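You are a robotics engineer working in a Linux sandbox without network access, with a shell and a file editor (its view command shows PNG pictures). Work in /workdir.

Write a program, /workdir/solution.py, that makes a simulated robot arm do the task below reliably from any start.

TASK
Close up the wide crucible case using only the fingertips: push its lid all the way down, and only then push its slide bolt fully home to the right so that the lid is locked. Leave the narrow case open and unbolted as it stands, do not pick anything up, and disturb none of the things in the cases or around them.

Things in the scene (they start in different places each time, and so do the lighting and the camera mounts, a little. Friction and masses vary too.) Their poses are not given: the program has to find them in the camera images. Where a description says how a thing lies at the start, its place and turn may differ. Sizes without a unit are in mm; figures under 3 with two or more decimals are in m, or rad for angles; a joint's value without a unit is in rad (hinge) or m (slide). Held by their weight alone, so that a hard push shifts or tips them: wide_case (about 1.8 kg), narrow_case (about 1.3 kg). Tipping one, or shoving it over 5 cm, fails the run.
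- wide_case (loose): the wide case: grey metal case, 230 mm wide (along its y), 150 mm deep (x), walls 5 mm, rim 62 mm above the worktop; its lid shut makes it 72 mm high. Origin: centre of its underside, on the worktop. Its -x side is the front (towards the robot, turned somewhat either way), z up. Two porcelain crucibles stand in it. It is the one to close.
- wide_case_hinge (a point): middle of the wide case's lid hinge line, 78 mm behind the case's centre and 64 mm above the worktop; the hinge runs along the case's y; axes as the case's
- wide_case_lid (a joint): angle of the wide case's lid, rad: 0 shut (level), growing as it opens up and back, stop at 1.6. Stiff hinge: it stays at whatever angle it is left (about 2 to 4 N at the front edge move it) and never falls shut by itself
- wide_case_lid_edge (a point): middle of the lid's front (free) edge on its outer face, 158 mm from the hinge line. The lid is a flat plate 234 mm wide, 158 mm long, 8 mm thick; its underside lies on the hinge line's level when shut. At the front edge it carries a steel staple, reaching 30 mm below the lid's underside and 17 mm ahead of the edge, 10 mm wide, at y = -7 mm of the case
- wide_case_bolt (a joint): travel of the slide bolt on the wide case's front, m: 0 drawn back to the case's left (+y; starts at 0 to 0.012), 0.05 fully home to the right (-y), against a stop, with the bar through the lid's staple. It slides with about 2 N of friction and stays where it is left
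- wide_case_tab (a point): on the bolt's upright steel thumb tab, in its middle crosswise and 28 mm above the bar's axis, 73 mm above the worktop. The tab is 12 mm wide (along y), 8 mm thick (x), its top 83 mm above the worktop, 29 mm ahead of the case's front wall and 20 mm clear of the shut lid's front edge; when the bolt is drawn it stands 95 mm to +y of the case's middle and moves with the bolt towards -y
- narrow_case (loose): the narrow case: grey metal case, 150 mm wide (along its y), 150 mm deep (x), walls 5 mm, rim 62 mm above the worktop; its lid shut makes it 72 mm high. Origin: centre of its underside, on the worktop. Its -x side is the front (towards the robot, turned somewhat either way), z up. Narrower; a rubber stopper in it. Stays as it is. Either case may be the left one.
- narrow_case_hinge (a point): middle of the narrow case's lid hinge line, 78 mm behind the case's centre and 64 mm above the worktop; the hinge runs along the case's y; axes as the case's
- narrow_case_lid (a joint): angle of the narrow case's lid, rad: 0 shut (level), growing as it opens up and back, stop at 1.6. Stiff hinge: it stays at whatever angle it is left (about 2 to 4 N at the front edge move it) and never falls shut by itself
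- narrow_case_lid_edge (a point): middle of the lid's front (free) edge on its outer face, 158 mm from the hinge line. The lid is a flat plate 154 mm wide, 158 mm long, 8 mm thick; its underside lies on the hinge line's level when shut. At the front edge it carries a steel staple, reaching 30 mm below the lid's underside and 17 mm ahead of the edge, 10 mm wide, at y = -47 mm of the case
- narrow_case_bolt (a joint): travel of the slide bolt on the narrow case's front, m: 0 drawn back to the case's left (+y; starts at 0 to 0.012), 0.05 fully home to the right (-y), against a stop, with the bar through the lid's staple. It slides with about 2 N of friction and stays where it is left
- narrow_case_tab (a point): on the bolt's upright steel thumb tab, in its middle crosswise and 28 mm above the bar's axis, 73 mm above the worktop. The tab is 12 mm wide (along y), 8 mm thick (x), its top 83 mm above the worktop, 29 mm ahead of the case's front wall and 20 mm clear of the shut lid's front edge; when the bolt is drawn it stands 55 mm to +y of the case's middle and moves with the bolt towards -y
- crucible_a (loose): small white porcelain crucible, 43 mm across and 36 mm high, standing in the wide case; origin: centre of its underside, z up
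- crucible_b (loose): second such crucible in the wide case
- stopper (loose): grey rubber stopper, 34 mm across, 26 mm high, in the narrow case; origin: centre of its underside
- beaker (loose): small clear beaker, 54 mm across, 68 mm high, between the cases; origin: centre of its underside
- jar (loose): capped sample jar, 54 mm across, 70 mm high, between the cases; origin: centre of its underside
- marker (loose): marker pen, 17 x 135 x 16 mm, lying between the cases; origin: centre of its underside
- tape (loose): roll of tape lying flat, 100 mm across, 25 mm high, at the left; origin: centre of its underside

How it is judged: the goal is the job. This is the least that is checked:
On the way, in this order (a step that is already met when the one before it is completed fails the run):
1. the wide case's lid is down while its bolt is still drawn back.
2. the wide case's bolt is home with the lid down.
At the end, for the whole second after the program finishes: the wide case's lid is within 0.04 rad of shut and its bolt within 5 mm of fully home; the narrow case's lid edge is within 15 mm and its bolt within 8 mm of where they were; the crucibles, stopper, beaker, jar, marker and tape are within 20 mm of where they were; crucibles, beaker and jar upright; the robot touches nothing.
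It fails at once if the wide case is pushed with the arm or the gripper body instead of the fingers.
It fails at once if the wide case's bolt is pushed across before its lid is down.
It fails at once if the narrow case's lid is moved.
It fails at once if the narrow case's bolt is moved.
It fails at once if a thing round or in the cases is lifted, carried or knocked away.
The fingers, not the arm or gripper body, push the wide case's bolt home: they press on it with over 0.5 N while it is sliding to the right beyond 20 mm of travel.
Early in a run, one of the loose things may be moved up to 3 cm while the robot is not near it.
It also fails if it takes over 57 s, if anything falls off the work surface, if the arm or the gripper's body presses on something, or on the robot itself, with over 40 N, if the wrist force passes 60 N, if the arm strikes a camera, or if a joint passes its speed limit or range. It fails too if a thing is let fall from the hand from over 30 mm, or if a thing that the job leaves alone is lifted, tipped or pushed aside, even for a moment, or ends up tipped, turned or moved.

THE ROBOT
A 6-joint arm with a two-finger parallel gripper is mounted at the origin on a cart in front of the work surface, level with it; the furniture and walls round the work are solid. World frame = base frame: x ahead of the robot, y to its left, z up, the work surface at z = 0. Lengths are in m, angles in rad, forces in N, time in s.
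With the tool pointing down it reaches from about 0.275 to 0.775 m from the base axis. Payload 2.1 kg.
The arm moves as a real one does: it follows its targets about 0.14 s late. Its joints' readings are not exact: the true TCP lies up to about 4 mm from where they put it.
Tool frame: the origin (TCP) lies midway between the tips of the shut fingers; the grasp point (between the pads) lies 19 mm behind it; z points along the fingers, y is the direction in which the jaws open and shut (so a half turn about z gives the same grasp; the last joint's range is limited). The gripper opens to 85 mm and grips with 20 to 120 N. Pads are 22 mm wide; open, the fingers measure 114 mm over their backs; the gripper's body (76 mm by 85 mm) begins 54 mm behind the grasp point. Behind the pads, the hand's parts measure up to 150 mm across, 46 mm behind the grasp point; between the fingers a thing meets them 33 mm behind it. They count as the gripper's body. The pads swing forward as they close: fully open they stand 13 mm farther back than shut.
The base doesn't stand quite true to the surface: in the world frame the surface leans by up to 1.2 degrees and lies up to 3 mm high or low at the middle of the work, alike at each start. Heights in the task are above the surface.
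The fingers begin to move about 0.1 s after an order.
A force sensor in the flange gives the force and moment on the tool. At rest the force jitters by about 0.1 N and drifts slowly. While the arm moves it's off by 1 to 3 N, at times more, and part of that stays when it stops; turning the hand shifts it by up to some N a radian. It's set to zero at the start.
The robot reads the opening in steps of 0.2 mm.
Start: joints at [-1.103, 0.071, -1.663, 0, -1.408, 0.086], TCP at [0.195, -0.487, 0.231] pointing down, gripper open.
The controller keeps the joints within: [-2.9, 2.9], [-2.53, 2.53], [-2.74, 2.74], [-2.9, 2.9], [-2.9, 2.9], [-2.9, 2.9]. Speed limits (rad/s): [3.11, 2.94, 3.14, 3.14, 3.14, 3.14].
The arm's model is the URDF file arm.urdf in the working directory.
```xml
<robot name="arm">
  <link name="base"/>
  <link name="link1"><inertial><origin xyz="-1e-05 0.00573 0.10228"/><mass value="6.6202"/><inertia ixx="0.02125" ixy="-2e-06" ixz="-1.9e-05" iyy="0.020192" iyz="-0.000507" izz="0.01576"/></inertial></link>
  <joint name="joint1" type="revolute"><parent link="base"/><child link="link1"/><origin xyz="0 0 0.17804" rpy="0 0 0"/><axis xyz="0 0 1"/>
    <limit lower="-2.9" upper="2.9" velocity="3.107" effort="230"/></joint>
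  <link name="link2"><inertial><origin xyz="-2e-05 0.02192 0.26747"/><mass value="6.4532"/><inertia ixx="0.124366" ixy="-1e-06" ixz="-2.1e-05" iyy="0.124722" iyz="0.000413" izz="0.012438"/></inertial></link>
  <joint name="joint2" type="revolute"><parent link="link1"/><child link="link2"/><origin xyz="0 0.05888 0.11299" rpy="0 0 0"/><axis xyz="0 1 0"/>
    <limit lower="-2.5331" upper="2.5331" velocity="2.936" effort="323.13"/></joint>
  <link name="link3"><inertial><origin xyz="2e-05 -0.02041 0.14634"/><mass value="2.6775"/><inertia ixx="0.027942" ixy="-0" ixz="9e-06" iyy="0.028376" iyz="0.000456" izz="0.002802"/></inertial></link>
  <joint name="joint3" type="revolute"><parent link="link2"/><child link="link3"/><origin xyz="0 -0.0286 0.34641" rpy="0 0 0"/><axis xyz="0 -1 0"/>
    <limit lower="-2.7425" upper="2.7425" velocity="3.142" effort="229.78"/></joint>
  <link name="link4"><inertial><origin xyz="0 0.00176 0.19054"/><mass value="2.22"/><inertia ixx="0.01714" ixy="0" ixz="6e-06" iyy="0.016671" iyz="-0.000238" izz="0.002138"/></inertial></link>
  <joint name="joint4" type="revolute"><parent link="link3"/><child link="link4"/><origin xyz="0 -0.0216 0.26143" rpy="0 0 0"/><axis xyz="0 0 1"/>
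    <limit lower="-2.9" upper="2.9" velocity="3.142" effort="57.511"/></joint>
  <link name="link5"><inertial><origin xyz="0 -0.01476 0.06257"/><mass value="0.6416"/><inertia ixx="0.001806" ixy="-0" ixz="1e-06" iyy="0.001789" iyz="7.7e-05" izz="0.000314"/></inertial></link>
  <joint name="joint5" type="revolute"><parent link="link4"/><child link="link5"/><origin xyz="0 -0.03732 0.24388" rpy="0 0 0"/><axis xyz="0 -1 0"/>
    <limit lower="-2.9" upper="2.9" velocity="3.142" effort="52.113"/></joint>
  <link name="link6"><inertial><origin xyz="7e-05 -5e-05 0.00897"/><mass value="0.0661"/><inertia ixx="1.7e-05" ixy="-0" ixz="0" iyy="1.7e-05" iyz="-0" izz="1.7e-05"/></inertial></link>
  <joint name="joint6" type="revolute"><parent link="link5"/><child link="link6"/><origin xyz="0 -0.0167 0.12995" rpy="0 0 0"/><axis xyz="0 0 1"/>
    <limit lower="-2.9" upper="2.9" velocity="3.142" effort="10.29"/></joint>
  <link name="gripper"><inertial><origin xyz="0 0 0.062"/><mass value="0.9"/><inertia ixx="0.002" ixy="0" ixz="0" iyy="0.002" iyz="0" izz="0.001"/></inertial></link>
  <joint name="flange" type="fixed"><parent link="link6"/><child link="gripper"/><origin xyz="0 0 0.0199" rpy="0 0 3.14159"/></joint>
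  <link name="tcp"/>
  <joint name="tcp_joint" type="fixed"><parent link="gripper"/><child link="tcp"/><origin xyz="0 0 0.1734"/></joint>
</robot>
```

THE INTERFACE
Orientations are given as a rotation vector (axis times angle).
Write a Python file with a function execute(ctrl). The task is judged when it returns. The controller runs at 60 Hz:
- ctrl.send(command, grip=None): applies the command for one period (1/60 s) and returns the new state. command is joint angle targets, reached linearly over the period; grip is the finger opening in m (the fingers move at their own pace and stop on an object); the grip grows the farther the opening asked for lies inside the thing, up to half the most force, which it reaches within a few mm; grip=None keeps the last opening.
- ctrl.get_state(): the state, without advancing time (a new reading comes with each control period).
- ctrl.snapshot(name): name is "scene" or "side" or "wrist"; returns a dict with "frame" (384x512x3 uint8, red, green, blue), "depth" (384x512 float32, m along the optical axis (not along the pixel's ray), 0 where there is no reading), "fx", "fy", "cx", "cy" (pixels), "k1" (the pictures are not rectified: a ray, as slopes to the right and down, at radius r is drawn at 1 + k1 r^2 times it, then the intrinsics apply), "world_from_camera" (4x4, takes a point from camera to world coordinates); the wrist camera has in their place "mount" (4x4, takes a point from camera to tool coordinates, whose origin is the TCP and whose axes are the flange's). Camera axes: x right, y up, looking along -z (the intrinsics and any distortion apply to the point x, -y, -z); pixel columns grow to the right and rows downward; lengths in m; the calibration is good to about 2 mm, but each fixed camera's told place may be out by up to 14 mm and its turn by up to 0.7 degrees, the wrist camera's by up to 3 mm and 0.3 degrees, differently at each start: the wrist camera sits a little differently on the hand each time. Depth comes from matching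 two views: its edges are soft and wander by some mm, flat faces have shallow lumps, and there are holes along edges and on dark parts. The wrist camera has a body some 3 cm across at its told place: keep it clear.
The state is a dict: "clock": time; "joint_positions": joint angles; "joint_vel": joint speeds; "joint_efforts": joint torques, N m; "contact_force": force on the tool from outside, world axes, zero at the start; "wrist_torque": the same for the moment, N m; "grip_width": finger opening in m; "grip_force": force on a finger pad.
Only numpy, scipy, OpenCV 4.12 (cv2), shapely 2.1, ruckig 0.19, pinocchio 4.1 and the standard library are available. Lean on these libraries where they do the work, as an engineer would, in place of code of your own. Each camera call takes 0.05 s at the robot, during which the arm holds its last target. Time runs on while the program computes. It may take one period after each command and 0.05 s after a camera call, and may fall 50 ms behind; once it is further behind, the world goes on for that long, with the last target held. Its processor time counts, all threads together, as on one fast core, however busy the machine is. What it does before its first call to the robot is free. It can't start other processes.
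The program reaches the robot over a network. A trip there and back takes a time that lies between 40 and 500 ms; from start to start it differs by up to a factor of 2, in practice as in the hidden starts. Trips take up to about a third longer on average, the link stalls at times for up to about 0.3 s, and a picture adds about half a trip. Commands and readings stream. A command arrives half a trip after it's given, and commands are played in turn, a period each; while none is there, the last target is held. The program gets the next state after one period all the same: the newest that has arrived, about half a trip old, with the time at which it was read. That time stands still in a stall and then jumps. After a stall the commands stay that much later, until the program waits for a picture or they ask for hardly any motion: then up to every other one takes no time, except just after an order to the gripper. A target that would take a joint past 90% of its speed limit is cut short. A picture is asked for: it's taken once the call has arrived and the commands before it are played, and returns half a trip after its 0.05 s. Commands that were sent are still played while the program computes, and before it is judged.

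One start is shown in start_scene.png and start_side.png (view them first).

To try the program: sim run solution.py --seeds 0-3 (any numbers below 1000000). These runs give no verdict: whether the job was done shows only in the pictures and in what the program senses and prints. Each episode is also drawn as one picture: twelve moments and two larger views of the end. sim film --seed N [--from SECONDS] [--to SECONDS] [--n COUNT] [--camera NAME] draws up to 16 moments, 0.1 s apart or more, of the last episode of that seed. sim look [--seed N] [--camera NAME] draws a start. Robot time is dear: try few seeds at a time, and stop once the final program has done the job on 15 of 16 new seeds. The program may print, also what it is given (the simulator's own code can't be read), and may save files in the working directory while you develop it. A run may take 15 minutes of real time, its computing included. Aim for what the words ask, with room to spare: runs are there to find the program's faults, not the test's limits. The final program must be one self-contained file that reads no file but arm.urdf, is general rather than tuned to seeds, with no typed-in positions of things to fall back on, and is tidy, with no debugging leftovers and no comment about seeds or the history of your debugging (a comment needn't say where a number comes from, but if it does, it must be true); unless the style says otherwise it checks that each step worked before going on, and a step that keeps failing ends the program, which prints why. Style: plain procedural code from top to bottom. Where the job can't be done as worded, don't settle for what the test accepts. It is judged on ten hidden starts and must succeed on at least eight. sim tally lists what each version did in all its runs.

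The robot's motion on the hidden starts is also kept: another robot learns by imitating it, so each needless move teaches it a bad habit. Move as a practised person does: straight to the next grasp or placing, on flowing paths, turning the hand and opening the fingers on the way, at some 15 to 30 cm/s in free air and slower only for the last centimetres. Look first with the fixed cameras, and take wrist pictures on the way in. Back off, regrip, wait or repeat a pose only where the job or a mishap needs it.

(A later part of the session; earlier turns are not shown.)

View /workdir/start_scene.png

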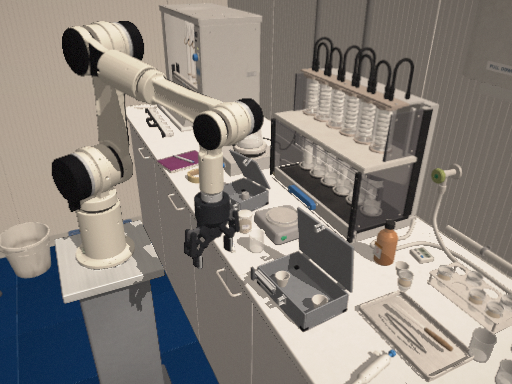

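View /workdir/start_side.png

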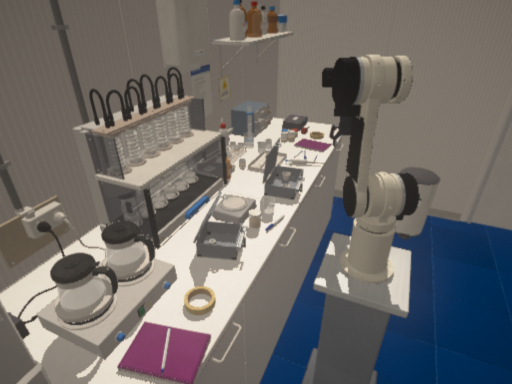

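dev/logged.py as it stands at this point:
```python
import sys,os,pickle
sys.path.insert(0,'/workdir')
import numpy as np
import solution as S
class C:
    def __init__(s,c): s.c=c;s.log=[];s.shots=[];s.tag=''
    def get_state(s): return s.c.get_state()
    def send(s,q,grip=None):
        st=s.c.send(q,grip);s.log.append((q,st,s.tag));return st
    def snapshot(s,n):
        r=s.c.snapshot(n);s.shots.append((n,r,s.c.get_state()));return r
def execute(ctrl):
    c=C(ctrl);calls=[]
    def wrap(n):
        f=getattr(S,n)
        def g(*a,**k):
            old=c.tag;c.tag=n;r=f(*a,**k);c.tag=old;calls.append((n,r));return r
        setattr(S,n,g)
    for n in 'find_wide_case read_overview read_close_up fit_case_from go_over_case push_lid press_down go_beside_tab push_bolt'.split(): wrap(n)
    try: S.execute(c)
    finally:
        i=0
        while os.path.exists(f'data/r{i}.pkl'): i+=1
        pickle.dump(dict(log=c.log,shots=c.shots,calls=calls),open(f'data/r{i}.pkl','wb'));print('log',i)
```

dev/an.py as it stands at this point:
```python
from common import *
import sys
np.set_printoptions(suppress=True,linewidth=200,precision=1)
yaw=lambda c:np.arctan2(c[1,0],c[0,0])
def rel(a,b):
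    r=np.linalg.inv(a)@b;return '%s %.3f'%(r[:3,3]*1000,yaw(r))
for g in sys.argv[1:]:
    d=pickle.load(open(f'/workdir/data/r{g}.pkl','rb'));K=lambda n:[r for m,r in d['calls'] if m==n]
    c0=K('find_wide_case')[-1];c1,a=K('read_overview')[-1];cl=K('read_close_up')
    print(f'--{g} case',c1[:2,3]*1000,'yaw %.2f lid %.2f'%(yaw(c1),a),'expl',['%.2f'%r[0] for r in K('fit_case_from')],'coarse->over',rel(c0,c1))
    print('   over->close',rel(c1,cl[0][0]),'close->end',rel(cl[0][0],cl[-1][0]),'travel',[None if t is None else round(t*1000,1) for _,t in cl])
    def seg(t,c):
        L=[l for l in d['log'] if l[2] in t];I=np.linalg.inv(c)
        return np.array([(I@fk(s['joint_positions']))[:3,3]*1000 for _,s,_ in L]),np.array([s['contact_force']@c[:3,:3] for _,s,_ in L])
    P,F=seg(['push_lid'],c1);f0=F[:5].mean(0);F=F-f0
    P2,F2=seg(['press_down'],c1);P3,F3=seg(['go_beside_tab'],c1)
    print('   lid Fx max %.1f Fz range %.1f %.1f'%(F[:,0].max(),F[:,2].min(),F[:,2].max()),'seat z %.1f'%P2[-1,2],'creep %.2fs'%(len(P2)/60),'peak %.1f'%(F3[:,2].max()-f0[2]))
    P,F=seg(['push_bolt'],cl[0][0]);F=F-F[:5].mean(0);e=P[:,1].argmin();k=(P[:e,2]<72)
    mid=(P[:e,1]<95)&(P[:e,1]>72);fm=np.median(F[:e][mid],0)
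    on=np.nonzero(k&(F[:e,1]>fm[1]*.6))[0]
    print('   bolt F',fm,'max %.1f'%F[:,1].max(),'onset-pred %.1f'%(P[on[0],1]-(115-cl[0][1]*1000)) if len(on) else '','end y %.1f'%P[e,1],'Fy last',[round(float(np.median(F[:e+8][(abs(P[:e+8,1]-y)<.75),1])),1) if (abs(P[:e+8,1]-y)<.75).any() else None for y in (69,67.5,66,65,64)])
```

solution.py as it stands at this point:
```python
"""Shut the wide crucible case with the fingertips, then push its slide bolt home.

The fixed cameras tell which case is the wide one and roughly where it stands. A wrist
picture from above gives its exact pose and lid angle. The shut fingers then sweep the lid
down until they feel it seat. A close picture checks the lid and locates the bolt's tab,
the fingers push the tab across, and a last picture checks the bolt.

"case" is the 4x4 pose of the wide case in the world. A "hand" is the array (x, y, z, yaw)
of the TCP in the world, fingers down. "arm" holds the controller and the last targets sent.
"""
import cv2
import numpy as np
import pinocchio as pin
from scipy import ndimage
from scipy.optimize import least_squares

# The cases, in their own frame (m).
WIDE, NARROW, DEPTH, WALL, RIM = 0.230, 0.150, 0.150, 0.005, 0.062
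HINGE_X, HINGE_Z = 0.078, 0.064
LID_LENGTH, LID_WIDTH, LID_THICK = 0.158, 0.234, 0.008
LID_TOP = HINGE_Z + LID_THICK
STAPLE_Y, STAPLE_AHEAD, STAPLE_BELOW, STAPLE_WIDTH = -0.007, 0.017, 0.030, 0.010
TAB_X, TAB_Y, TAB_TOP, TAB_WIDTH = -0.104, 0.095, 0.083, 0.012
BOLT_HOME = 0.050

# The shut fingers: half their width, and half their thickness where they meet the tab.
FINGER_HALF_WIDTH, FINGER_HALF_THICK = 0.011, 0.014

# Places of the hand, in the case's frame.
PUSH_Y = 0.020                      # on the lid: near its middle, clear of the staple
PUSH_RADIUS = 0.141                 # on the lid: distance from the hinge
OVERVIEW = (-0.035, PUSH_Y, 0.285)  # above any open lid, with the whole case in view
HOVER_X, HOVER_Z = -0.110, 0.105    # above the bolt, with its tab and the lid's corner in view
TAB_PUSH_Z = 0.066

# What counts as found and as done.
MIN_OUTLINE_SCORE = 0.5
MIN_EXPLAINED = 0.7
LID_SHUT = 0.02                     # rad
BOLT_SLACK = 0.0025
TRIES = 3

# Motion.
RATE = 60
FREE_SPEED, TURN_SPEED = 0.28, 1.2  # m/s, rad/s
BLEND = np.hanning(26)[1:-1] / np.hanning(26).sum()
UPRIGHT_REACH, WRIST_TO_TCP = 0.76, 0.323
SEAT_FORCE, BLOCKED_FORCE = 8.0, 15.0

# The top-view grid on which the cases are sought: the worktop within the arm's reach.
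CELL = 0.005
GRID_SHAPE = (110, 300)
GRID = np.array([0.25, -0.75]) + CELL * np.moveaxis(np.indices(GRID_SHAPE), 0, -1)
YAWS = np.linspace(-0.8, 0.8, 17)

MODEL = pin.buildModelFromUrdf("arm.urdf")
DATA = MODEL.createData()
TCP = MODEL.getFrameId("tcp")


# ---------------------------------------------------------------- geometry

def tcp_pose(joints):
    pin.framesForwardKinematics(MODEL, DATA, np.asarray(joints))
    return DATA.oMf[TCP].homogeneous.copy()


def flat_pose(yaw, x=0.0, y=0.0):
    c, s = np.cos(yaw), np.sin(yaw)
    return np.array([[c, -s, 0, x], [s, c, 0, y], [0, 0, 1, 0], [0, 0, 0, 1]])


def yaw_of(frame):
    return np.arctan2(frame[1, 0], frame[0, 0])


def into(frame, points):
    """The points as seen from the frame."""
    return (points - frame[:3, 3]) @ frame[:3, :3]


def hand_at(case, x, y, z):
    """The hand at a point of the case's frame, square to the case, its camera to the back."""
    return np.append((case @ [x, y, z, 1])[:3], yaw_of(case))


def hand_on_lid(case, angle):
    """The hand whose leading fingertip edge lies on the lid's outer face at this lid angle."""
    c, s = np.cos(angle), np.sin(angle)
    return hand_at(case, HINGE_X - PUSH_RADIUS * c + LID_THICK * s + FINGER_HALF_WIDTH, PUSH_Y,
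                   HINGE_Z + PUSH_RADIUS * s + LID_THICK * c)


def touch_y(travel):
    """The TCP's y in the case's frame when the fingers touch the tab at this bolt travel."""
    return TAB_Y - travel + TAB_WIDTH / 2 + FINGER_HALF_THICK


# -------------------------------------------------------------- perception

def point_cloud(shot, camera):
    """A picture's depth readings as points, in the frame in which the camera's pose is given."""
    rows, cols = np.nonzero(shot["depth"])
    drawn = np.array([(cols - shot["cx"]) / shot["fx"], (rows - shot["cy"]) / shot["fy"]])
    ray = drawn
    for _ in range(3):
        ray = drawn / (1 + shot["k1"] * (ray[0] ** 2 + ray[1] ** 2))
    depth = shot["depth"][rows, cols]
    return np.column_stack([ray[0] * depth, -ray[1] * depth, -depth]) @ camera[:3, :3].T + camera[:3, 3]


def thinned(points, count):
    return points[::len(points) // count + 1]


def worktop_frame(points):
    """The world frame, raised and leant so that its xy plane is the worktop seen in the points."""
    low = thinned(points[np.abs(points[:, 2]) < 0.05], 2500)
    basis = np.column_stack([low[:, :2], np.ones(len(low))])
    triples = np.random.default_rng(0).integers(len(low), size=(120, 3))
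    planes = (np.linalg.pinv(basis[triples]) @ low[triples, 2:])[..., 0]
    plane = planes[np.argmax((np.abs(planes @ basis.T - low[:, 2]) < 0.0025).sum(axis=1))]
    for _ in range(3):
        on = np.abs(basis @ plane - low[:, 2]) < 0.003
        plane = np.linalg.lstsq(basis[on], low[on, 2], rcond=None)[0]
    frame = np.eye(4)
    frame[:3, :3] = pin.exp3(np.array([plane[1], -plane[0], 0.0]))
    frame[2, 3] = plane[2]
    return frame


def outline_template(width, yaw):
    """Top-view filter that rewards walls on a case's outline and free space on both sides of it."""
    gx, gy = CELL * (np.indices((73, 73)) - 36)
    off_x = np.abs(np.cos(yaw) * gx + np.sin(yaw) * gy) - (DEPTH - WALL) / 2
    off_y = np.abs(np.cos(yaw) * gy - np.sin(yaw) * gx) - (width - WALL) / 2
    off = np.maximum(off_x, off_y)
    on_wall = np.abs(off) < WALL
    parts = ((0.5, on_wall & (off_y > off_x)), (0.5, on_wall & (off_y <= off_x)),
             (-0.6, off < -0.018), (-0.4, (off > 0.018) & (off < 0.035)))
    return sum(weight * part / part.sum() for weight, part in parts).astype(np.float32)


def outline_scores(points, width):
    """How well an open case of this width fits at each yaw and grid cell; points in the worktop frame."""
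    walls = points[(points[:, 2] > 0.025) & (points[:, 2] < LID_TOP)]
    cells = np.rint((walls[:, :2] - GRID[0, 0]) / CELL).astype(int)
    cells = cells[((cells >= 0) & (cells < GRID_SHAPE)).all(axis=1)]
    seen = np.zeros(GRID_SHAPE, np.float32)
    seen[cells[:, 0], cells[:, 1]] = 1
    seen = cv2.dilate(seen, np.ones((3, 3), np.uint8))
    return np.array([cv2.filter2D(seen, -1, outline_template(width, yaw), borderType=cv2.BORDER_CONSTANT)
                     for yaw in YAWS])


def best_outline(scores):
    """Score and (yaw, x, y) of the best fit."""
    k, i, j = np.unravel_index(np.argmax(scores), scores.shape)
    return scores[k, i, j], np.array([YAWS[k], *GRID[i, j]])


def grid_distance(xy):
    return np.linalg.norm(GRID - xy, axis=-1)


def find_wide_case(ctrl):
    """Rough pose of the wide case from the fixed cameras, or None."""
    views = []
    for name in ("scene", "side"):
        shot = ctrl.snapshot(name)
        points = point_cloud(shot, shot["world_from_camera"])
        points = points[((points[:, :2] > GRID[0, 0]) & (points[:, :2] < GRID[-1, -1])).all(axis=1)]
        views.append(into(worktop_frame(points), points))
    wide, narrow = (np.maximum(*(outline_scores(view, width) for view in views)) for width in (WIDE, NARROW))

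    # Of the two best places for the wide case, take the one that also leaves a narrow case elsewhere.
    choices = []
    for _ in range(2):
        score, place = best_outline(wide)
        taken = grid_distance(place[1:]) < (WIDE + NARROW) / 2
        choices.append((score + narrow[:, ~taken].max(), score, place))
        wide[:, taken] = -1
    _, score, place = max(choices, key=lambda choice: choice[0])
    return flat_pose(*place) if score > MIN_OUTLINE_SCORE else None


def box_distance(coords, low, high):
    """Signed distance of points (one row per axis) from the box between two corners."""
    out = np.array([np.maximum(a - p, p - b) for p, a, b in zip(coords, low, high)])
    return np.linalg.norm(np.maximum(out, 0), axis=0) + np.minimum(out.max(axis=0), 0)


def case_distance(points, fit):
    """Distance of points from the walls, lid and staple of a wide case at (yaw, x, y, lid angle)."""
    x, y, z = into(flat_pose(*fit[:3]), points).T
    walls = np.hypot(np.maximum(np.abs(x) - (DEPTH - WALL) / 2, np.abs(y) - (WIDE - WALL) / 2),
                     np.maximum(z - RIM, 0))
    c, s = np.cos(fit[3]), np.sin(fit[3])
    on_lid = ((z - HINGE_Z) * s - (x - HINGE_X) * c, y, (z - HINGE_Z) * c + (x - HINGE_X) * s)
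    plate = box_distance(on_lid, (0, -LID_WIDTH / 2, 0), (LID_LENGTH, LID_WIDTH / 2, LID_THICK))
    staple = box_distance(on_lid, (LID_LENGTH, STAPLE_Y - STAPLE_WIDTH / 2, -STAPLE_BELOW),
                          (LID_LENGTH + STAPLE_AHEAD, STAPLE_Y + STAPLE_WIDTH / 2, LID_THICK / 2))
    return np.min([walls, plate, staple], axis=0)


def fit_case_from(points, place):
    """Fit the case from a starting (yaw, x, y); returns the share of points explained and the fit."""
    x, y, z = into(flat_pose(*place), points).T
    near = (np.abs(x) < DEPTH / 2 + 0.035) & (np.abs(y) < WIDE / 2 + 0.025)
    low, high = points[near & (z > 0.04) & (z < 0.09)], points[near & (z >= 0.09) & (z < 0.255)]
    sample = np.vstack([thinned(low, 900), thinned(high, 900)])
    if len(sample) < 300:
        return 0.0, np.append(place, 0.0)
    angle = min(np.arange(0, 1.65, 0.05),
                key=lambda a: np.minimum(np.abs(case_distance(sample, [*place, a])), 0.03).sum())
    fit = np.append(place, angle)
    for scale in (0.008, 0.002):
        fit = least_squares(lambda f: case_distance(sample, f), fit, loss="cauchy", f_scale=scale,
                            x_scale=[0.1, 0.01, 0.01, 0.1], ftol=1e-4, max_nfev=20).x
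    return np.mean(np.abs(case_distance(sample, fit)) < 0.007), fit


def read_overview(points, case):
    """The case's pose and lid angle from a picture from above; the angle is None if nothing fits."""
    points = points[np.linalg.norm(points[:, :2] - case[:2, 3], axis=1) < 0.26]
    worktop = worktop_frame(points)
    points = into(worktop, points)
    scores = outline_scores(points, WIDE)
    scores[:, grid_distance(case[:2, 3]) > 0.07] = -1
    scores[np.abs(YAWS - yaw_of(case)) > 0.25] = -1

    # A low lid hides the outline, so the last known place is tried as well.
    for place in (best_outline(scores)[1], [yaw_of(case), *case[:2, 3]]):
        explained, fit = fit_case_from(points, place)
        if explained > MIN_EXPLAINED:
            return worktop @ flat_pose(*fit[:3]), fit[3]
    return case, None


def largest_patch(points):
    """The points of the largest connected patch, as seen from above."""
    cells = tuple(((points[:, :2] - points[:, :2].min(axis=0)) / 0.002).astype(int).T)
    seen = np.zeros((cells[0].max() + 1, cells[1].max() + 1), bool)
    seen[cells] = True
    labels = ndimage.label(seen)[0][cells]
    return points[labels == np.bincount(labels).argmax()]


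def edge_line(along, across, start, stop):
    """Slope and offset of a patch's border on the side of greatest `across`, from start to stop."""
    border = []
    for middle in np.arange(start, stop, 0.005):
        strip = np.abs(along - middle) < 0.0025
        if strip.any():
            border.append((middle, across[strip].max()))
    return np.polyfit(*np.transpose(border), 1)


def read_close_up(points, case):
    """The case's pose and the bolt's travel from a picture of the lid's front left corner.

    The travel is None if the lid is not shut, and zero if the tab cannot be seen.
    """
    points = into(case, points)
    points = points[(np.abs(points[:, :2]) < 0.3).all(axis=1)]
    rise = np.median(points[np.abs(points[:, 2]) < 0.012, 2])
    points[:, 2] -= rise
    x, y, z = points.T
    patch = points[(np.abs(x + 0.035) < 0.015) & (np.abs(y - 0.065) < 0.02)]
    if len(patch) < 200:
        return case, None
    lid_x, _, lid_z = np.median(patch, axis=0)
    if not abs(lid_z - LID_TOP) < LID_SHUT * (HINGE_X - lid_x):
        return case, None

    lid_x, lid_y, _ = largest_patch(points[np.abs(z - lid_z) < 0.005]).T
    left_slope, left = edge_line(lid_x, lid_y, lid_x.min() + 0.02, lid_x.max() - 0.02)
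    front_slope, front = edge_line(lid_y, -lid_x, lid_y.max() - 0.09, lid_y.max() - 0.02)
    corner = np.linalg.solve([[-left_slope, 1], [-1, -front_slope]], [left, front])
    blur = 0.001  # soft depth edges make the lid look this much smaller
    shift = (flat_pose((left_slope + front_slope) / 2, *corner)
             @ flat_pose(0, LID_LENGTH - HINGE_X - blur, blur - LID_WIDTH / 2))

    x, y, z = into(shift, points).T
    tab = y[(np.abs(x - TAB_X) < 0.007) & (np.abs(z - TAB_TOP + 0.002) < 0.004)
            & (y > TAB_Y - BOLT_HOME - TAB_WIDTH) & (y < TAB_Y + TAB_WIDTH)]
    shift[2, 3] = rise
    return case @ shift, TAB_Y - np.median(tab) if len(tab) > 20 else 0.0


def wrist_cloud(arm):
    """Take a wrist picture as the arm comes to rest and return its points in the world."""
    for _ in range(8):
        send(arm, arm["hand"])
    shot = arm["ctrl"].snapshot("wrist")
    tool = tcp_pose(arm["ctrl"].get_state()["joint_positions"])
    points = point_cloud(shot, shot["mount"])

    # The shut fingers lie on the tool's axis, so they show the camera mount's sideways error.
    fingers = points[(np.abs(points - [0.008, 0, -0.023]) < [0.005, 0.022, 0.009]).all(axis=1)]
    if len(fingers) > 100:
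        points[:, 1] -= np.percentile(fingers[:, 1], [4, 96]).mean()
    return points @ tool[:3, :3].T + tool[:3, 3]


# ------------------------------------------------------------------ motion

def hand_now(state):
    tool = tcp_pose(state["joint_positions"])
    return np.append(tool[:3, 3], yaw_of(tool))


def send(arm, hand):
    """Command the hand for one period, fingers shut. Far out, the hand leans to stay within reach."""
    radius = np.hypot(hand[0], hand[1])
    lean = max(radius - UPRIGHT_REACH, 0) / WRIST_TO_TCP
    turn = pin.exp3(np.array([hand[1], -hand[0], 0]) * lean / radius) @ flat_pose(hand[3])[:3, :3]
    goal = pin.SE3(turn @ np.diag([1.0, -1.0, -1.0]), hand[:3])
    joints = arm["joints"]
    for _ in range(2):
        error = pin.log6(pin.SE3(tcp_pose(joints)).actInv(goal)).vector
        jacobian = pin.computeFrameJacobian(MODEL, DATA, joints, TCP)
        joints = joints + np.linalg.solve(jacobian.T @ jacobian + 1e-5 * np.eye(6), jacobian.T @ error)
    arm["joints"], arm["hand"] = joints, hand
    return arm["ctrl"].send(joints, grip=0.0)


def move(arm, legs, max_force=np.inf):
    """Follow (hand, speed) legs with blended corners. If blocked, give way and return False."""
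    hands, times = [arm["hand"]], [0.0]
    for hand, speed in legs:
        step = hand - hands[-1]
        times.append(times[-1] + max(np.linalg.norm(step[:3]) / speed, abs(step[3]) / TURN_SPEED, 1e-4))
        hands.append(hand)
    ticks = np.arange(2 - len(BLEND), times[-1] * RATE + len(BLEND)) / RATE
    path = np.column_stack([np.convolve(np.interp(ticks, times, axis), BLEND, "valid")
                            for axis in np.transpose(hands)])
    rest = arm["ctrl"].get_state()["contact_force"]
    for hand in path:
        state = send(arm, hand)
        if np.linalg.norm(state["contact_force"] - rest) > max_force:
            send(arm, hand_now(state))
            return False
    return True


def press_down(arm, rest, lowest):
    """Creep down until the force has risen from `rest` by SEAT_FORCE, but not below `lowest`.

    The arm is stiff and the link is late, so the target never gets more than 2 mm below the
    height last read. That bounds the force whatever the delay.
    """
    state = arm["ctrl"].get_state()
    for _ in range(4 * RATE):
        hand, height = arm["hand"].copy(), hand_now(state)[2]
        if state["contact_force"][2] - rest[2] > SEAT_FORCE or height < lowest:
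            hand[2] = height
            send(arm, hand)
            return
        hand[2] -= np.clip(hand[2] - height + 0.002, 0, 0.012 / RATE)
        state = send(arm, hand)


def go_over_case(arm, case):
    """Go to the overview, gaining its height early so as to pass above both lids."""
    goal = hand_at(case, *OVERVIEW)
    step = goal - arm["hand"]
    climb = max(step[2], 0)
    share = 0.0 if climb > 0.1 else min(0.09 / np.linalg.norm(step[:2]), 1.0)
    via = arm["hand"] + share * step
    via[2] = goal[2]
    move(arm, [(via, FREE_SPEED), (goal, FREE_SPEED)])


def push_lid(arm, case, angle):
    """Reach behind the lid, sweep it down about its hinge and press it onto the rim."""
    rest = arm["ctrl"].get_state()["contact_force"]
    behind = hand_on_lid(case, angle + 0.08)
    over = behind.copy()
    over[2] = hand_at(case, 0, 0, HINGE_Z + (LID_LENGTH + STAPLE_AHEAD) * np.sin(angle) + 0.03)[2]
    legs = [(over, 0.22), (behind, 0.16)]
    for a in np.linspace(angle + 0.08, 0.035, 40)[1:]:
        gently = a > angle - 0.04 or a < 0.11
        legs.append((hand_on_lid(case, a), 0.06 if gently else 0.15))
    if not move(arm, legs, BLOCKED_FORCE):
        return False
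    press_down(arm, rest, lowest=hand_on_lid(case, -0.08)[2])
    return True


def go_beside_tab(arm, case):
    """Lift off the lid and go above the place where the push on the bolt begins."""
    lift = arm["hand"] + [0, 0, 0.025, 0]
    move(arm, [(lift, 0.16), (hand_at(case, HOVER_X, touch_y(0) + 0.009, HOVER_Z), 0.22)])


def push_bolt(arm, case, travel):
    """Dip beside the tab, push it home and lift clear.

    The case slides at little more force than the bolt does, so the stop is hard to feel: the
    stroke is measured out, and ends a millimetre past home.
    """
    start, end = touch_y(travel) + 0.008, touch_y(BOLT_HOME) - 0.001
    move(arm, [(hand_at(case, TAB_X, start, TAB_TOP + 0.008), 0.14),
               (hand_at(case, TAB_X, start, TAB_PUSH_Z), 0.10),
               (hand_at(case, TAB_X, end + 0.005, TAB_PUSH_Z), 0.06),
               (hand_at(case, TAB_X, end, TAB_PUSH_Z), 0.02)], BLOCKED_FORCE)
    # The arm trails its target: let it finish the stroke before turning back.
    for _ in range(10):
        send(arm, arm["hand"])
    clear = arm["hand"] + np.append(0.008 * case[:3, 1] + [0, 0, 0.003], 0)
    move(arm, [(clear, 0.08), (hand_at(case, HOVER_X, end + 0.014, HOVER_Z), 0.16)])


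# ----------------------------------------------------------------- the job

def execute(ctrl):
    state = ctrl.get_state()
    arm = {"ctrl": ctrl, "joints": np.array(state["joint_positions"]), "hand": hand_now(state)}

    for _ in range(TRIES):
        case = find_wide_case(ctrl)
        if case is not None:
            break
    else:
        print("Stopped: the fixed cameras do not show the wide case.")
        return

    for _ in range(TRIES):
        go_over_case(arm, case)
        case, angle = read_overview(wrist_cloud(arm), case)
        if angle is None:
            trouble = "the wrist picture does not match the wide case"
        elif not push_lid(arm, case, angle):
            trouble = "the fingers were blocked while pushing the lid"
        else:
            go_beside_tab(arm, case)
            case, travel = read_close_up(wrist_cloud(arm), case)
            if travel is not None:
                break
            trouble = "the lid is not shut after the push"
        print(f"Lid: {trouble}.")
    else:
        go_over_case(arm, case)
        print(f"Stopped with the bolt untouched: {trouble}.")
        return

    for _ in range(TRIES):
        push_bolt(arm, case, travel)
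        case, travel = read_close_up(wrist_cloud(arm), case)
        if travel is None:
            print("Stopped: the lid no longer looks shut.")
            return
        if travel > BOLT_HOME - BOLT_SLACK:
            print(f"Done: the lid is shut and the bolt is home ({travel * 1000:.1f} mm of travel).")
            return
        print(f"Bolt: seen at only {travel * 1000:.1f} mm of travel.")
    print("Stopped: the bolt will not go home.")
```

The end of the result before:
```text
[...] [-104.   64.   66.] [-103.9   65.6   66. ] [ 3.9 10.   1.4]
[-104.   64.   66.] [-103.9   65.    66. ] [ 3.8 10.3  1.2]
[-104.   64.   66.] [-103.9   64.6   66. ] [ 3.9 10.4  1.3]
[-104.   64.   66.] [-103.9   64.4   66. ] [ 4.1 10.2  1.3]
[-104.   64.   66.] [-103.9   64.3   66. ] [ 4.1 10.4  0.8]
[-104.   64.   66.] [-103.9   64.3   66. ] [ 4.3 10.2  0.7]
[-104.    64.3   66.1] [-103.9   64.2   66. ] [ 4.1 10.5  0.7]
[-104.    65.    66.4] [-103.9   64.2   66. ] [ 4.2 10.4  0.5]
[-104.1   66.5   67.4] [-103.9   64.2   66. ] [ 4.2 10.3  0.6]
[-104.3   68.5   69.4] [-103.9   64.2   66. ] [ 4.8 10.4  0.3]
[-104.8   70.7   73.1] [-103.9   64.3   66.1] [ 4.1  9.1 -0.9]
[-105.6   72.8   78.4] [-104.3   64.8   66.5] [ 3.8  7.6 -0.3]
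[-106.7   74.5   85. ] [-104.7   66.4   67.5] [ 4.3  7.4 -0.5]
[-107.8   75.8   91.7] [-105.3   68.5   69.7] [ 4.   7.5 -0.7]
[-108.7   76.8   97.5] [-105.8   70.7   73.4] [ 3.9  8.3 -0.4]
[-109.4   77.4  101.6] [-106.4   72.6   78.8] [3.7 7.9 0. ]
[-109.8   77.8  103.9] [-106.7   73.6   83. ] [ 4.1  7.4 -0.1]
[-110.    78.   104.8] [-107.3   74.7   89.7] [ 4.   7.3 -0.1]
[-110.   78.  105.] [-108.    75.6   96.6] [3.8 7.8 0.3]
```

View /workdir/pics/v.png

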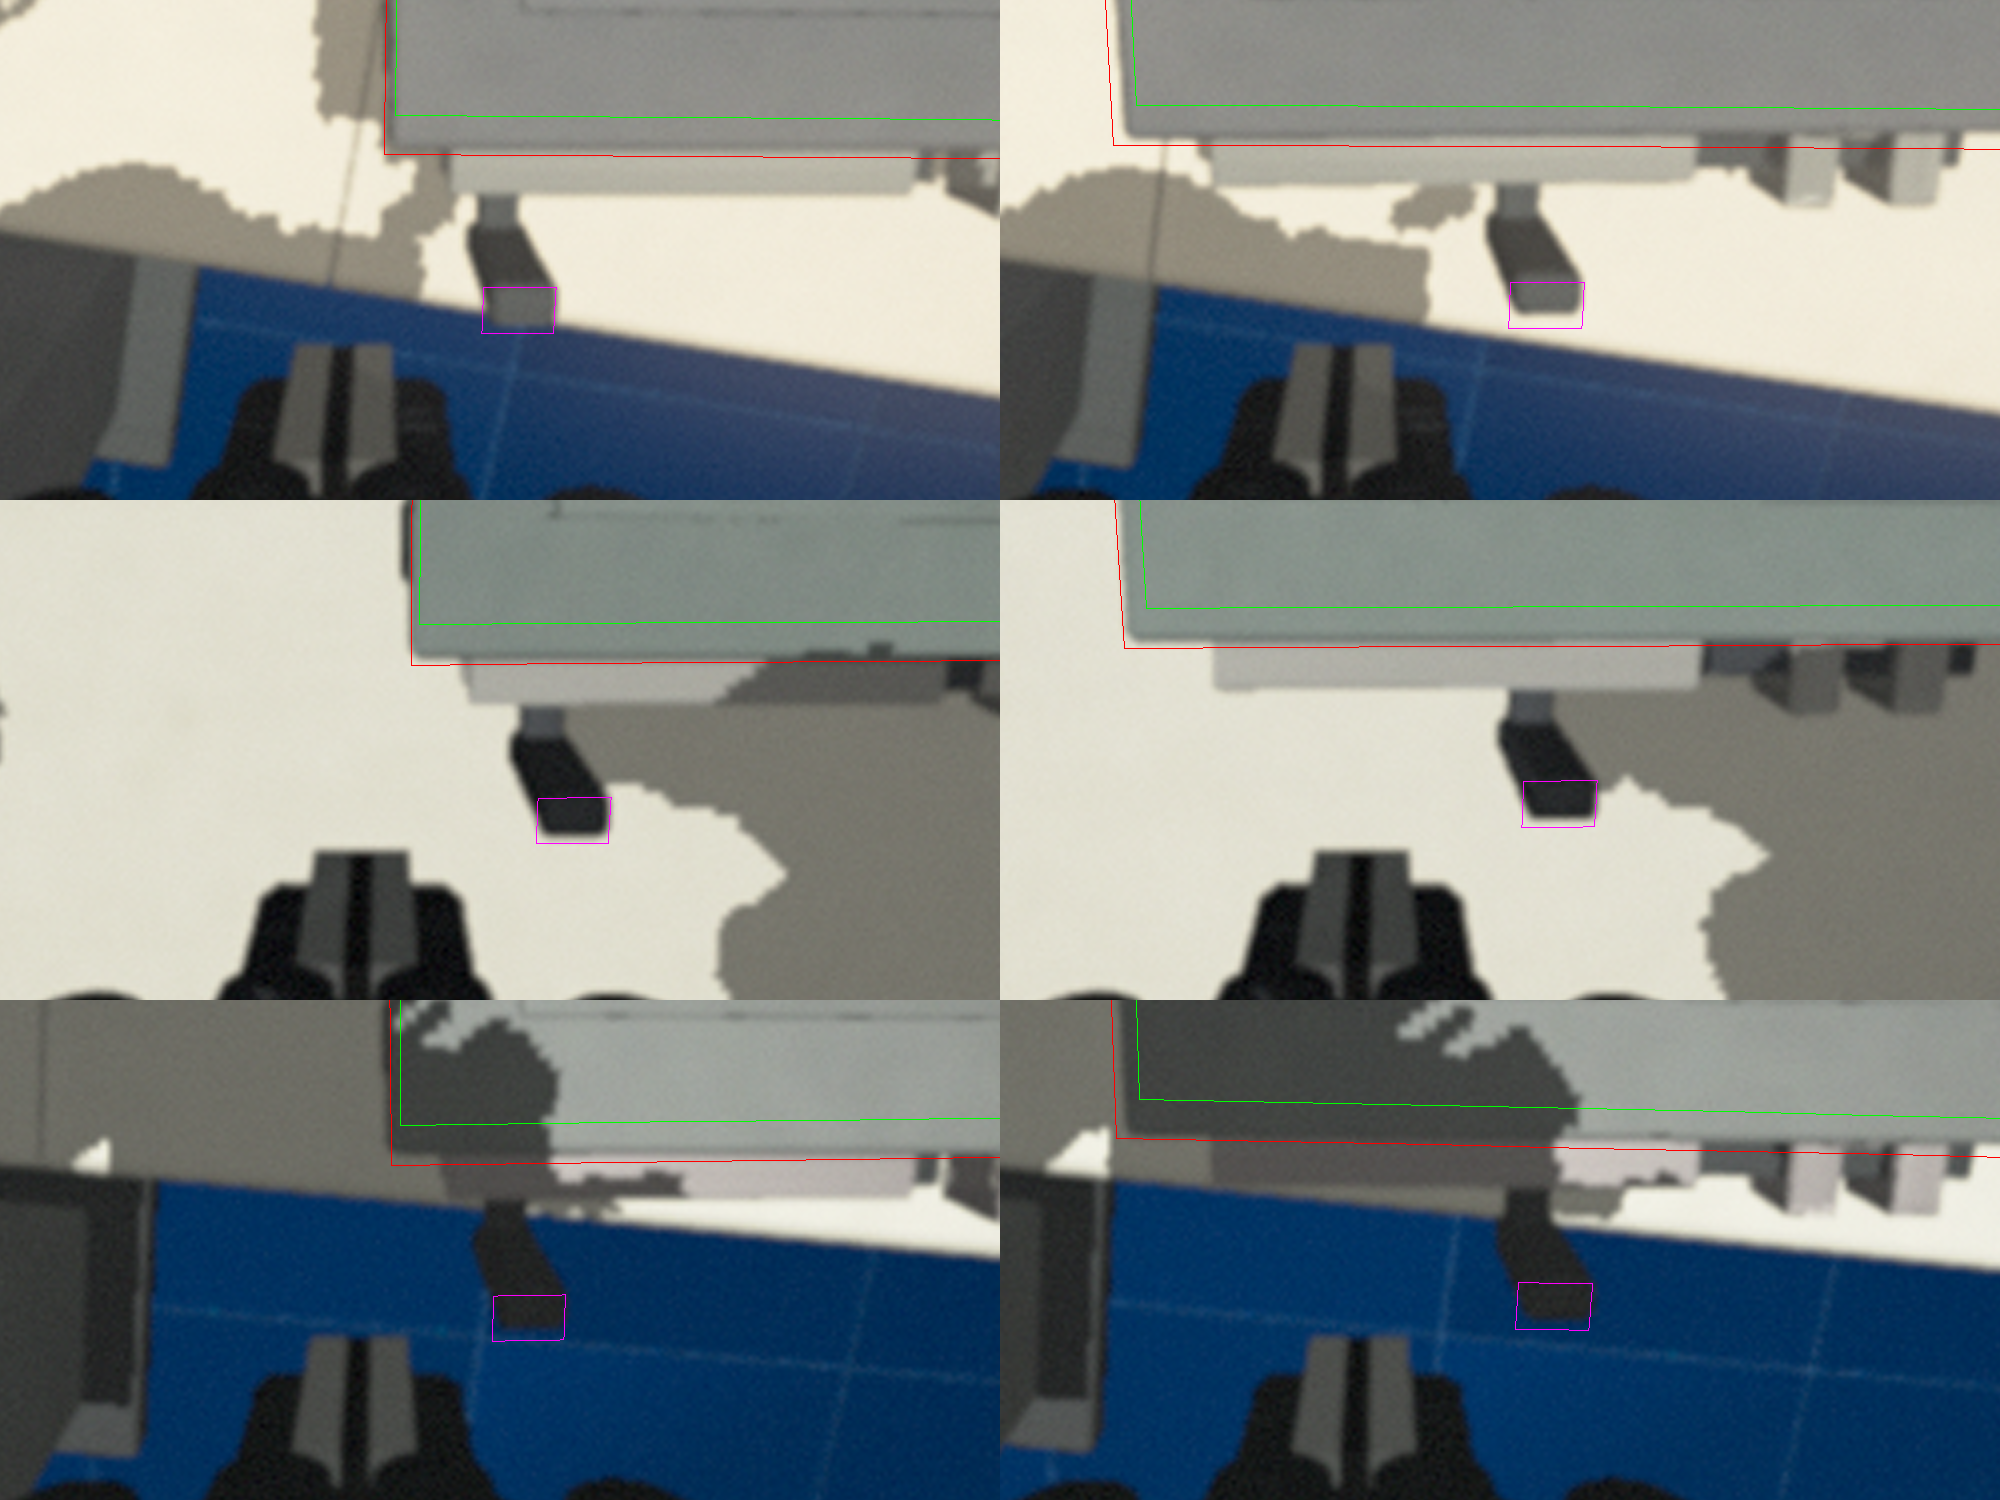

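```bash
cd /workdir; python - <<'E'
s=open('solution.py').read()
a=s.index('def wrist_cloud');b=s.index('# ------------------------------------------------------------------ motion')
s=s[:a]+'''def corrected_mount(shot):
    """The wrist camera's mount, moved sideways so that the dark seam between the shut pads is at y = 0."""
    mount = shot["mount"].copy()
    right, up, back = into(mount, np.array([FINGER_HALF_WIDTH, 0, -0.014]))
    col, row = shot["cx"] - shot["fx"] * right / back, shot["cy"] + shot["fy"] * up / back
    grey = shot["frame"].mean(axis=2).astype(np.float32)
    profile = cv2.getRectSubPix(grey, (41, 9), (col, row)).mean(axis=0)
    offsets = np.arange(-9, 9, 0.1)

    def brightness(start, stop):
        return np.mean([np.interp(offsets + d, np.arange(-20, 21), profile) for d in np.linspace(start, stop, 7)], 0)

    contrast = np.minimum(brightness(-6, -3), brightness(3, 6)) - brightness(-1.5, 1.5)
    if contrast.max() > 5:
        mount[1, 3] += offsets[contrast > 0.8 * contrast.max()].mean() * back / shot["fx"]
    return mount


def wrist_cloud(arm):
    """Take a wrist picture as the arm comes to rest and return its points in the world."""
    hold(arm, 8)
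    shot = arm["ctrl"].snapshot("wrist")
    tool = tcp_pose(arm["ctrl"].get_state()["joint_positions"])
    return point_cloud(shot, tool @ corrected_mount(shot))


'''+s[b:]
s=s.replace('''def move(arm, legs''','''def hold(arm, periods):
    for _ in range(periods):
        send(arm, arm["hand"])


def move(arm, legs''')
s=s.replace('''    # The arm trails its target: let it finish the stroke before turning back.
    for _ in range(10):
        send(arm, arm["hand"])
''','''    hold(arm, 6)  # the arm trails its target and must finish the stroke before turning back
''')
a=s.index('def go_over_case');b=s.index('def push_lid')
s=s[:a]+'''def go_over_case(arm, case):
    """Go to the overview, gaining height early to clear both lids; near the case, rise first."""
    goal = hand_at(case, *OVERVIEW)
    step = goal - arm["hand"]
    distance = np.linalg.norm(step[:2]) + 1e-6
    via = arm["hand"] + step * np.clip(distance - 0.15, 0, 0.09) / distance
    via[2] = goal[2]
    move(arm, [(via, FREE_SPEED), (goal, FREE_SPEED)])


'''+s[b:]
s=s.replace('''stroke is measured out, and ends a millimetre past home.
''','''stroke is measured out, and ends just past home. It slopes down a little, so that the
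    fingers' drag on the tab adds to the case's hold on the worktop.
''')
s=s.replace("touch_y(travel) + 0.008, touch_y(BOLT_HOME) - 0.001","touch_y(travel) + 0.008, touch_y(BOLT_HOME) - 0.002")
s=s.replace("(hand_at(case, TAB_X, start, TAB_PUSH_Z), 0.10)","(hand_at(case, TAB_X, start, TAB_PUSH_Z + 0.002), 0.10)")
s=s.replace("LID_SHUT = 0.02 ","LID_SHUT = 0.03 ")
s=s.replace("""    points = points[(np.abs(points[:, :2]) < 0.3).all(axis=1)]
""","""    points = points[(np.abs(points[:, :2]) < 0.2).all(axis=1)]
""")
s=s.replace("down until they feel it seat.","down until they feel it seat.")
open('solution.py','w').write(s)
E
cat > dev/v9.py <<'E'
import sys,os,pickle,glob;os.chdir('/workdir');sys.path.insert(0,'.');import solution as S,numpy as np
for g in sys.argv[1:]:
    d=pickle.load(open(f'data/r{g}.pkl','rb'));W=[s for s in d['shots'] if s[0]=='wrist']
    c=[r for m,r in d['calls'] if m=='read_overview'][-1][0];o=[]
    for _,s,st in W[-2:]:
        P=S.into(c,S.point_cloud(s,S.tcp_pose(st['joint_positions'])@s['mount']));P=P[(abs(P[:,:2])<.2).all(1)];k=abs(P[:,2])<.012
        o.append((int(k.sum()),round(1000*(np.median(P[(abs(P[:,0]+.035)<.015)&(abs(P[:,1]-.065)<.02),2])-np.median(P[k,2]))-72,1).item()))
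    print(g,[round((S.corrected_mount(s)-s['mount'])[1,3]*1000,2).item() for _,s,_ in W],o)
E
python dev/v9.py 0 1 2
for s in 4 5 6 7; do sim run dev/logged.py --seeds $s; done; python dev/v9.py 3 4 5 6; cd dev; sed -i 's/(69,67.5,66,65,64)/(69,67,66,65,64,63.3)/' an.py; python an.py 3 4 5 6
```

```text
0 [1.65, 1.6, 1.6] [(29479, 0.5), (29642, 0.6)]
1 [-0.93, -0.93, -0.93] [(42294, 1.1), (43584, 1.1)]
2 [-0.54, -0.54, -0.54] [(20292, 0.7), (18524, 0.7)]
seed 4: ran (13.56 s, 0.28 s of it while the program computed)
  peaks (forces smoothed over 0.04 s; joint_speed as a share of its limit): {'wrist_N': 17.4, 'joint_speed': 0.25}
  printed:
    Done: the lid is shut and the bolt is home (49.9 mm of travel).
    log 3
seed 4 drawn, picture: /workdir/pics/film_17_4.png
1 run
seed 5: ran (11.61 s, 0.27 s of it while the program computed)
  peaks (forces smoothed over 0.04 s; joint_speed as a share of its limit): {'wrist_N': 15.86, 'joint_speed': 0.27}
  printed:
    Done: the lid is shut and the bolt is home (50.9 mm of travel).
    log 4
seed 5 drawn, picture: /workdir/pics/film_18_5.png
1 run
seed 6: ran (13.82 s, 0.28 s of it while the program computed)
  peaks (forces smoothed over 0.04 s; joint_speed as a share of its limit): {'wrist_N': 22.97, 'joint_speed': 0.28}
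  printed:
    Done: the lid is shut and the bolt is home (49.6 mm of travel).
    log 5
seed 6 drawn, picture: /workdir/pics/film_19_6.png
1 run
seed 7: ran (11.03 s, 0.22 s of it while the program computed)
  peaks (forces smoothed over 0.04 s; joint_speed as a share of its limit): {'wrist_N': 16.28, 'joint_speed': 0.18}
  printed:
    Done: the lid is shut and the bolt is home (50.4 mm of travel).
    log 6
seed 7 drawn, picture: /workdir/pics/film_20_7.png
1 run
3 [-0.44, -0.44, -0.44] [(30152, 0.9), (27520, 0.9)]
4 [-1.06, -1.06, -1.08] [(20747, 0.9), (17235, 0.9)]
5 [-1.31, -1.34, -1.34] [(16269, 1.4), (12863, 1.5)]
6 [0.44, 0.46, 0.46] [(26229, 0.9), (23875, 1.0)]
--3 case [502.4 196.3] yaw -0.46 lid 1.29 expl ['0.86'] coarse->over [-0.3  6.7  7.4] -0.056
   over->close [-2.  -1.4 -1. ] 0.005 close->end [-0.4 -1.3 -0.3] -0.009 travel [np.float64(2.3), np.float64(49.9)]
   lid Fx max 2.5 Fz range -0.6 3.4 seat z 72.8 creep 0.88s peak 17.3
   bolt F [-0.7  2.7  1.7] max 4.5 onset-pred -2.2 end y 63.4 Fy last [2.4, 2.6, 2.9, 2.8, 4.2, 4.2]
--4 case [ 460.  -464.3] yaw -0.08 lid 1.14 expl ['0.88'] coarse->over [ 5.   0.7 -4.5] -0.080
   over->close [-3.6  0.4 -1.2] -0.001 close->end [-0.3 -0.7  0.8] -0.012 travel [np.float64(7.6), np.float64(50.9)]
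   lid Fx max 2.7 Fz range -1.0 3.4 seat z 73.1 creep 0.85s peak 16.1
   bolt F [-0.   3.2  2.1] max 4.6 onset-pred -4.7 end y 63.4 Fy last [2.7, 2.7, 2.9, 2.9, 3.7, 3.7]
--5 case [437.9 195.2] yaw 0.06 lid 1.12 expl ['0.89'] coarse->over [-2.1  5.2 10.5] 0.060
   over->close [-4.1 -3.7 -1.7] -0.008 close->end [0.3 0.2 0.3] 0.004 travel [np.float64(3.9), np.float64(49.6)]
   lid Fx max 1.5 Fz range -0.7 4.2 seat z 69.6 creep 1.30s peak 23.2
   bolt F [-0.8  3.3  2.2] max 5.6 onset-pred -2.4 end y 63.4 Fy last [3.3, 3.3, 3.1, 3.1, 4.1, 4.8]
--6 case [ 469.2 -430.8] yaw -0.30 lid 1.00 expl ['0.88'] coarse->over [  1.3 -10.7  -2.7] -0.098
   over->close [-2.9 -0.1 -0.7] -0.011 close->end [-0.1 -0.1  0.5] 0.000 travel [np.float64(2.9), np.float64(50.4)]
   lid Fx max 2.1 Fz range -0.5 3.9 seat z 71.6 creep 0.87s peak 16.1
   bolt F [-1.4  2.7  2.2] max 4.5 onset-pred -0.3 end y 63.3 Fy last [2.6, 2.8, 2.5, 2.4, 4.1, 4.1]
```

```bash
cd /workdir; cat > dev/mishap.py <<'E'
import sys
sys.path.insert(0,'/workdir')
import solution as S
def execute(ctrl):
    pl,pb,hl,ty=S.push_lid,S.push_bolt,S.hand_on_lid,S.touch_y
    def lid(arm,case,a):
        print('lid angle',a);S.push_lid=lambda arm,c,a:(print('lid angle',a),pl(arm,c,a))[1]
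        S.hand_on_lid=lambda c,t:hl(c,max(t,0.12));r=pl(arm,case,a);S.hand_on_lid=hl;return r
    def bolt(arm,case,t):
        S.push_bolt=pb;S.touch_y=lambda t:ty(min(t,0.036));pb(arm,case,t);S.touch_y=ty
    S.push_lid,S.push_bolt=lid,bolt
    S.execute(ctrl)
E
sim run dev/mishap.py --seeds 8; sed -n '/^def corrected_mount/,$p' solution.py
```

```text
seed 8: ran (21.13 s, 0.26 s of it while the program computed)
  peaks (forces smoothed over 0.04 s; joint_speed as a share of its limit): {'wrist_N': 23.23, 'joint_speed': 0.26}
  printed:
    lid angle 1.3175306361254107
    Lid: the lid is not shut after the push.
    lid angle 0.12480963869631215
    Bolt: seen at only 36.4 mm of travel.
    Done: the lid is shut and the bolt is home (50.3 mm of travel).
seed 8 drawn, picture: /workdir/pics/film_21_8.png
1 run
def corrected_mount(shot):
    """The wrist camera's mount, moved sideways so that the dark seam between the shut pads is at y = 0."""
    mount = shot["mount"].copy()
    right, up, back = into(mount, np.array([FINGER_HALF_WIDTH, 0, -0.014]))
    col, row = shot["cx"] - shot["fx"] * right / back, shot["cy"] + shot["fy"] * up / back
    grey = shot["frame"].mean(axis=2).astype(np.float32)
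    profile = cv2.getRectSubPix(grey, (41, 9), (col, row)).mean(axis=0)
    offsets = np.arange(-9, 9, 0.1)

    def brightness(start, stop):
        return np.mean([np.interp(offsets + d, np.arange(-20, 21), profile) for d in np.linspace(start, stop, 7)], 0)

    contrast = np.minimum(brightness(-6, -3), brightness(3, 6)) - brightness(-1.5, 1.5)
    if contrast.max() > 5:
        mount[1, 3] += offsets[contrast > 0.8 * contrast.max()].mean() * back / shot["fx"]
    return mount


def wrist_cloud(arm):
    """Take a wrist picture as the arm comes to rest and return its points in the world."""
    hold(arm, 8)
    shot = arm["ctrl"].snapshot("wrist")
    tool = tcp_pose(arm["ctrl"].get_state()["joint_positions"])
    return point_cloud(shot, tool @ corrected_mount(shot))


# ------------------------------------------------------------------ motion

def hand_now(state):
    tool = tcp_pose(state["joint_positions"])
    return np.append(tool[:3, 3], yaw_of(tool))


def send(arm, hand):
    """Command the hand for one period, fingers shut. Far out, the hand leans to stay within reach."""
    radius = np.hypot(hand[0], hand[1])
    lean = max(radius - UPRIGHT_REACH, 0) / WRIST_TO_TCP
    turn = pin.exp3(np.array([hand[1], -hand[0], 0]) * lean / radius) @ flat_pose(hand[3])[:3, :3]
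    goal = pin.SE3(turn @ np.diag([1.0, -1.0, -1.0]), hand[:3])
    joints = arm["joints"]
    for _ in range(2):
        error = pin.log6(pin.SE3(tcp_pose(joints)).actInv(goal)).vector
        jacobian = pin.computeFrameJacobian(MODEL, DATA, joints, TCP)
        joints = joints + np.linalg.solve(jacobian.T @ jacobian + 1e-5 * np.eye(6), jacobian.T @ error)
    arm["joints"], arm["hand"] = joints, hand
    return arm["ctrl"].send(joints, grip=0.0)


def hold(arm, periods):
    for _ in range(periods):
        send(arm, arm["hand"])


def move(arm, legs, max_force=np.inf):
    """Follow (hand, speed) legs with blended corners. If blocked, give way and return False."""
    hands, times = [arm["hand"]], [0.0]
    for hand, speed in legs:
        step = hand - hands[-1]
        times.append(times[-1] + max(np.linalg.norm(step[:3]) / speed, abs(step[3]) / TURN_SPEED, 1e-4))
        hands.append(hand)
    ticks = np.arange(2 - len(BLEND), times[-1] * RATE + len(BLEND)) / RATE
    path = np.column_stack([np.convolve(np.interp(ticks, times, axis), BLEND, "valid")
                            for axis in np.transpose(hands)])
    rest = arm["ctrl"].get_state()["contact_force"]
    for hand in path:
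        state = send(arm, hand)
        if np.linalg.norm(state["contact_force"] - rest) > max_force:
            send(arm, hand_now(state))
            return False
    return True


def press_down(arm, rest, lowest):
    """Creep down until the force has risen from `rest` by SEAT_FORCE, but not below `lowest`.

    The arm is stiff and the link is late, so the target never gets more than 2 mm below the
    height last read. That bounds the force whatever the delay.
    """
    state = arm["ctrl"].get_state()
    for _ in range(4 * RATE):
        hand, height = arm["hand"].copy(), hand_now(state)[2]
        if state["contact_force"][2] - rest[2] > SEAT_FORCE or height < lowest:
            hand[2] = height
            send(arm, hand)
            return
        hand[2] -= np.clip(hand[2] - height + 0.002, 0, 0.012 / RATE)
        state = send(arm, hand)


def go_over_case(arm, case):
    """Go to the overview, gaining height early to clear both lids; near the case, rise first."""
    goal = hand_at(case, *OVERVIEW)
    step = goal - arm["hand"]
    distance = np.linalg.norm(step[:2]) + 1e-6
    via = arm["hand"] + step * np.clip(distance - 0.15, 0, 0.09) / distance
    via[2] = goal[2]
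    move(arm, [(via, FREE_SPEED), (goal, FREE_SPEED)])


def push_lid(arm, case, angle):
    """Reach behind the lid, sweep it down about its hinge and press it onto the rim."""
    rest = arm["ctrl"].get_state()["contact_force"]
    behind = hand_on_lid(case, angle + 0.08)
    over = behind.copy()
    over[2] = hand_at(case, 0, 0, HINGE_Z + (LID_LENGTH + STAPLE_AHEAD) * np.sin(angle) + 0.03)[2]
    legs = [(over, 0.22), (behind, 0.16)]
    for a in np.linspace(angle + 0.08, 0.035, 40)[1:]:
        gently = a > angle - 0.04 or a < 0.11
        legs.append((hand_on_lid(case, a), 0.06 if gently else 0.15))
    if not move(arm, legs, BLOCKED_FORCE):
        return False
    press_down(arm, rest, lowest=hand_on_lid(case, -0.08)[2])
    return True


def go_beside_tab(arm, case):
    """Lift off the lid and go above the place where the push on the bolt begins."""
    lift = arm["hand"] + [0, 0, 0.025, 0]
    move(arm, [(lift, 0.16), (hand_at(case, HOVER_X, touch_y(0) + 0.009, HOVER_Z), 0.22)])


def push_bolt(arm, case, travel):
    """Dip beside the tab, push it home and lift clear.

    The case slides at little more force than the bolt does, so the stop is hard to feel: the
    stroke is measured out, and ends just past home. It slopes down a little, so that the
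    fingers' drag on the tab adds to the case's hold on the worktop.
    """
    start, end = touch_y(travel) + 0.008, touch_y(BOLT_HOME) - 0.002
    move(arm, [(hand_at(case, TAB_X, start, TAB_TOP + 0.008), 0.14),
               (hand_at(case, TAB_X, start, TAB_PUSH_Z + 0.002), 0.10),
               (hand_at(case, TAB_X, end + 0.005, TAB_PUSH_Z), 0.06),
               (hand_at(case, TAB_X, end, TAB_PUSH_Z), 0.02)], BLOCKED_FORCE)
    hold(arm, 6)  # the arm trails its target and must finish the stroke before turning back
    clear = arm["hand"] + np.append(0.008 * case[:3, 1] + [0, 0, 0.003], 0)
    move(arm, [(clear, 0.08), (hand_at(case, HOVER_X, end + 0.014, HOVER_Z), 0.16)])


# ----------------------------------------------------------------- the job

def execute(ctrl):
    state = ctrl.get_state()
    arm = {"ctrl": ctrl, "joints": np.array(state["joint_positions"]), "hand": hand_now(state)}

    for _ in range(TRIES):
        case = find_wide_case(ctrl)
        if case is not None:
            break
    else:
        print("Stopped: the fixed cameras do not show the wide case.")
        return

    for _ in range(TRIES):
        go_over_case(arm, case)
        case, angle = read_overview(wrist_cloud(arm), case)
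        if angle is None:
            trouble = "the wrist picture does not match the wide case"
        elif not push_lid(arm, case, angle):
            trouble = "the fingers were blocked while pushing the lid"
        else:
            go_beside_tab(arm, case)
            case, travel = read_close_up(wrist_cloud(arm), case)
            if travel is not None:
                break
            trouble = "the lid is not shut after the push"
        print(f"Lid: {trouble}.")
    else:
        go_over_case(arm, case)
        print(f"Stopped with the bolt untouched: {trouble}.")
        return

    for _ in range(TRIES):
        push_bolt(arm, case, travel)
        case, travel = read_close_up(wrist_cloud(arm), case)
        if travel is None:
            print("Stopped: the lid no longer looks shut.")
            return
        if travel > BOLT_HOME - BOLT_SLACK:
            print(f"Done: the lid is shut and the bolt is home ({travel * 1000:.1f} mm of travel).")
            return
        print(f"Bolt: seen at only {travel * 1000:.1f} mm of travel.")
    print("Stopped: the bolt will not go home.")
```

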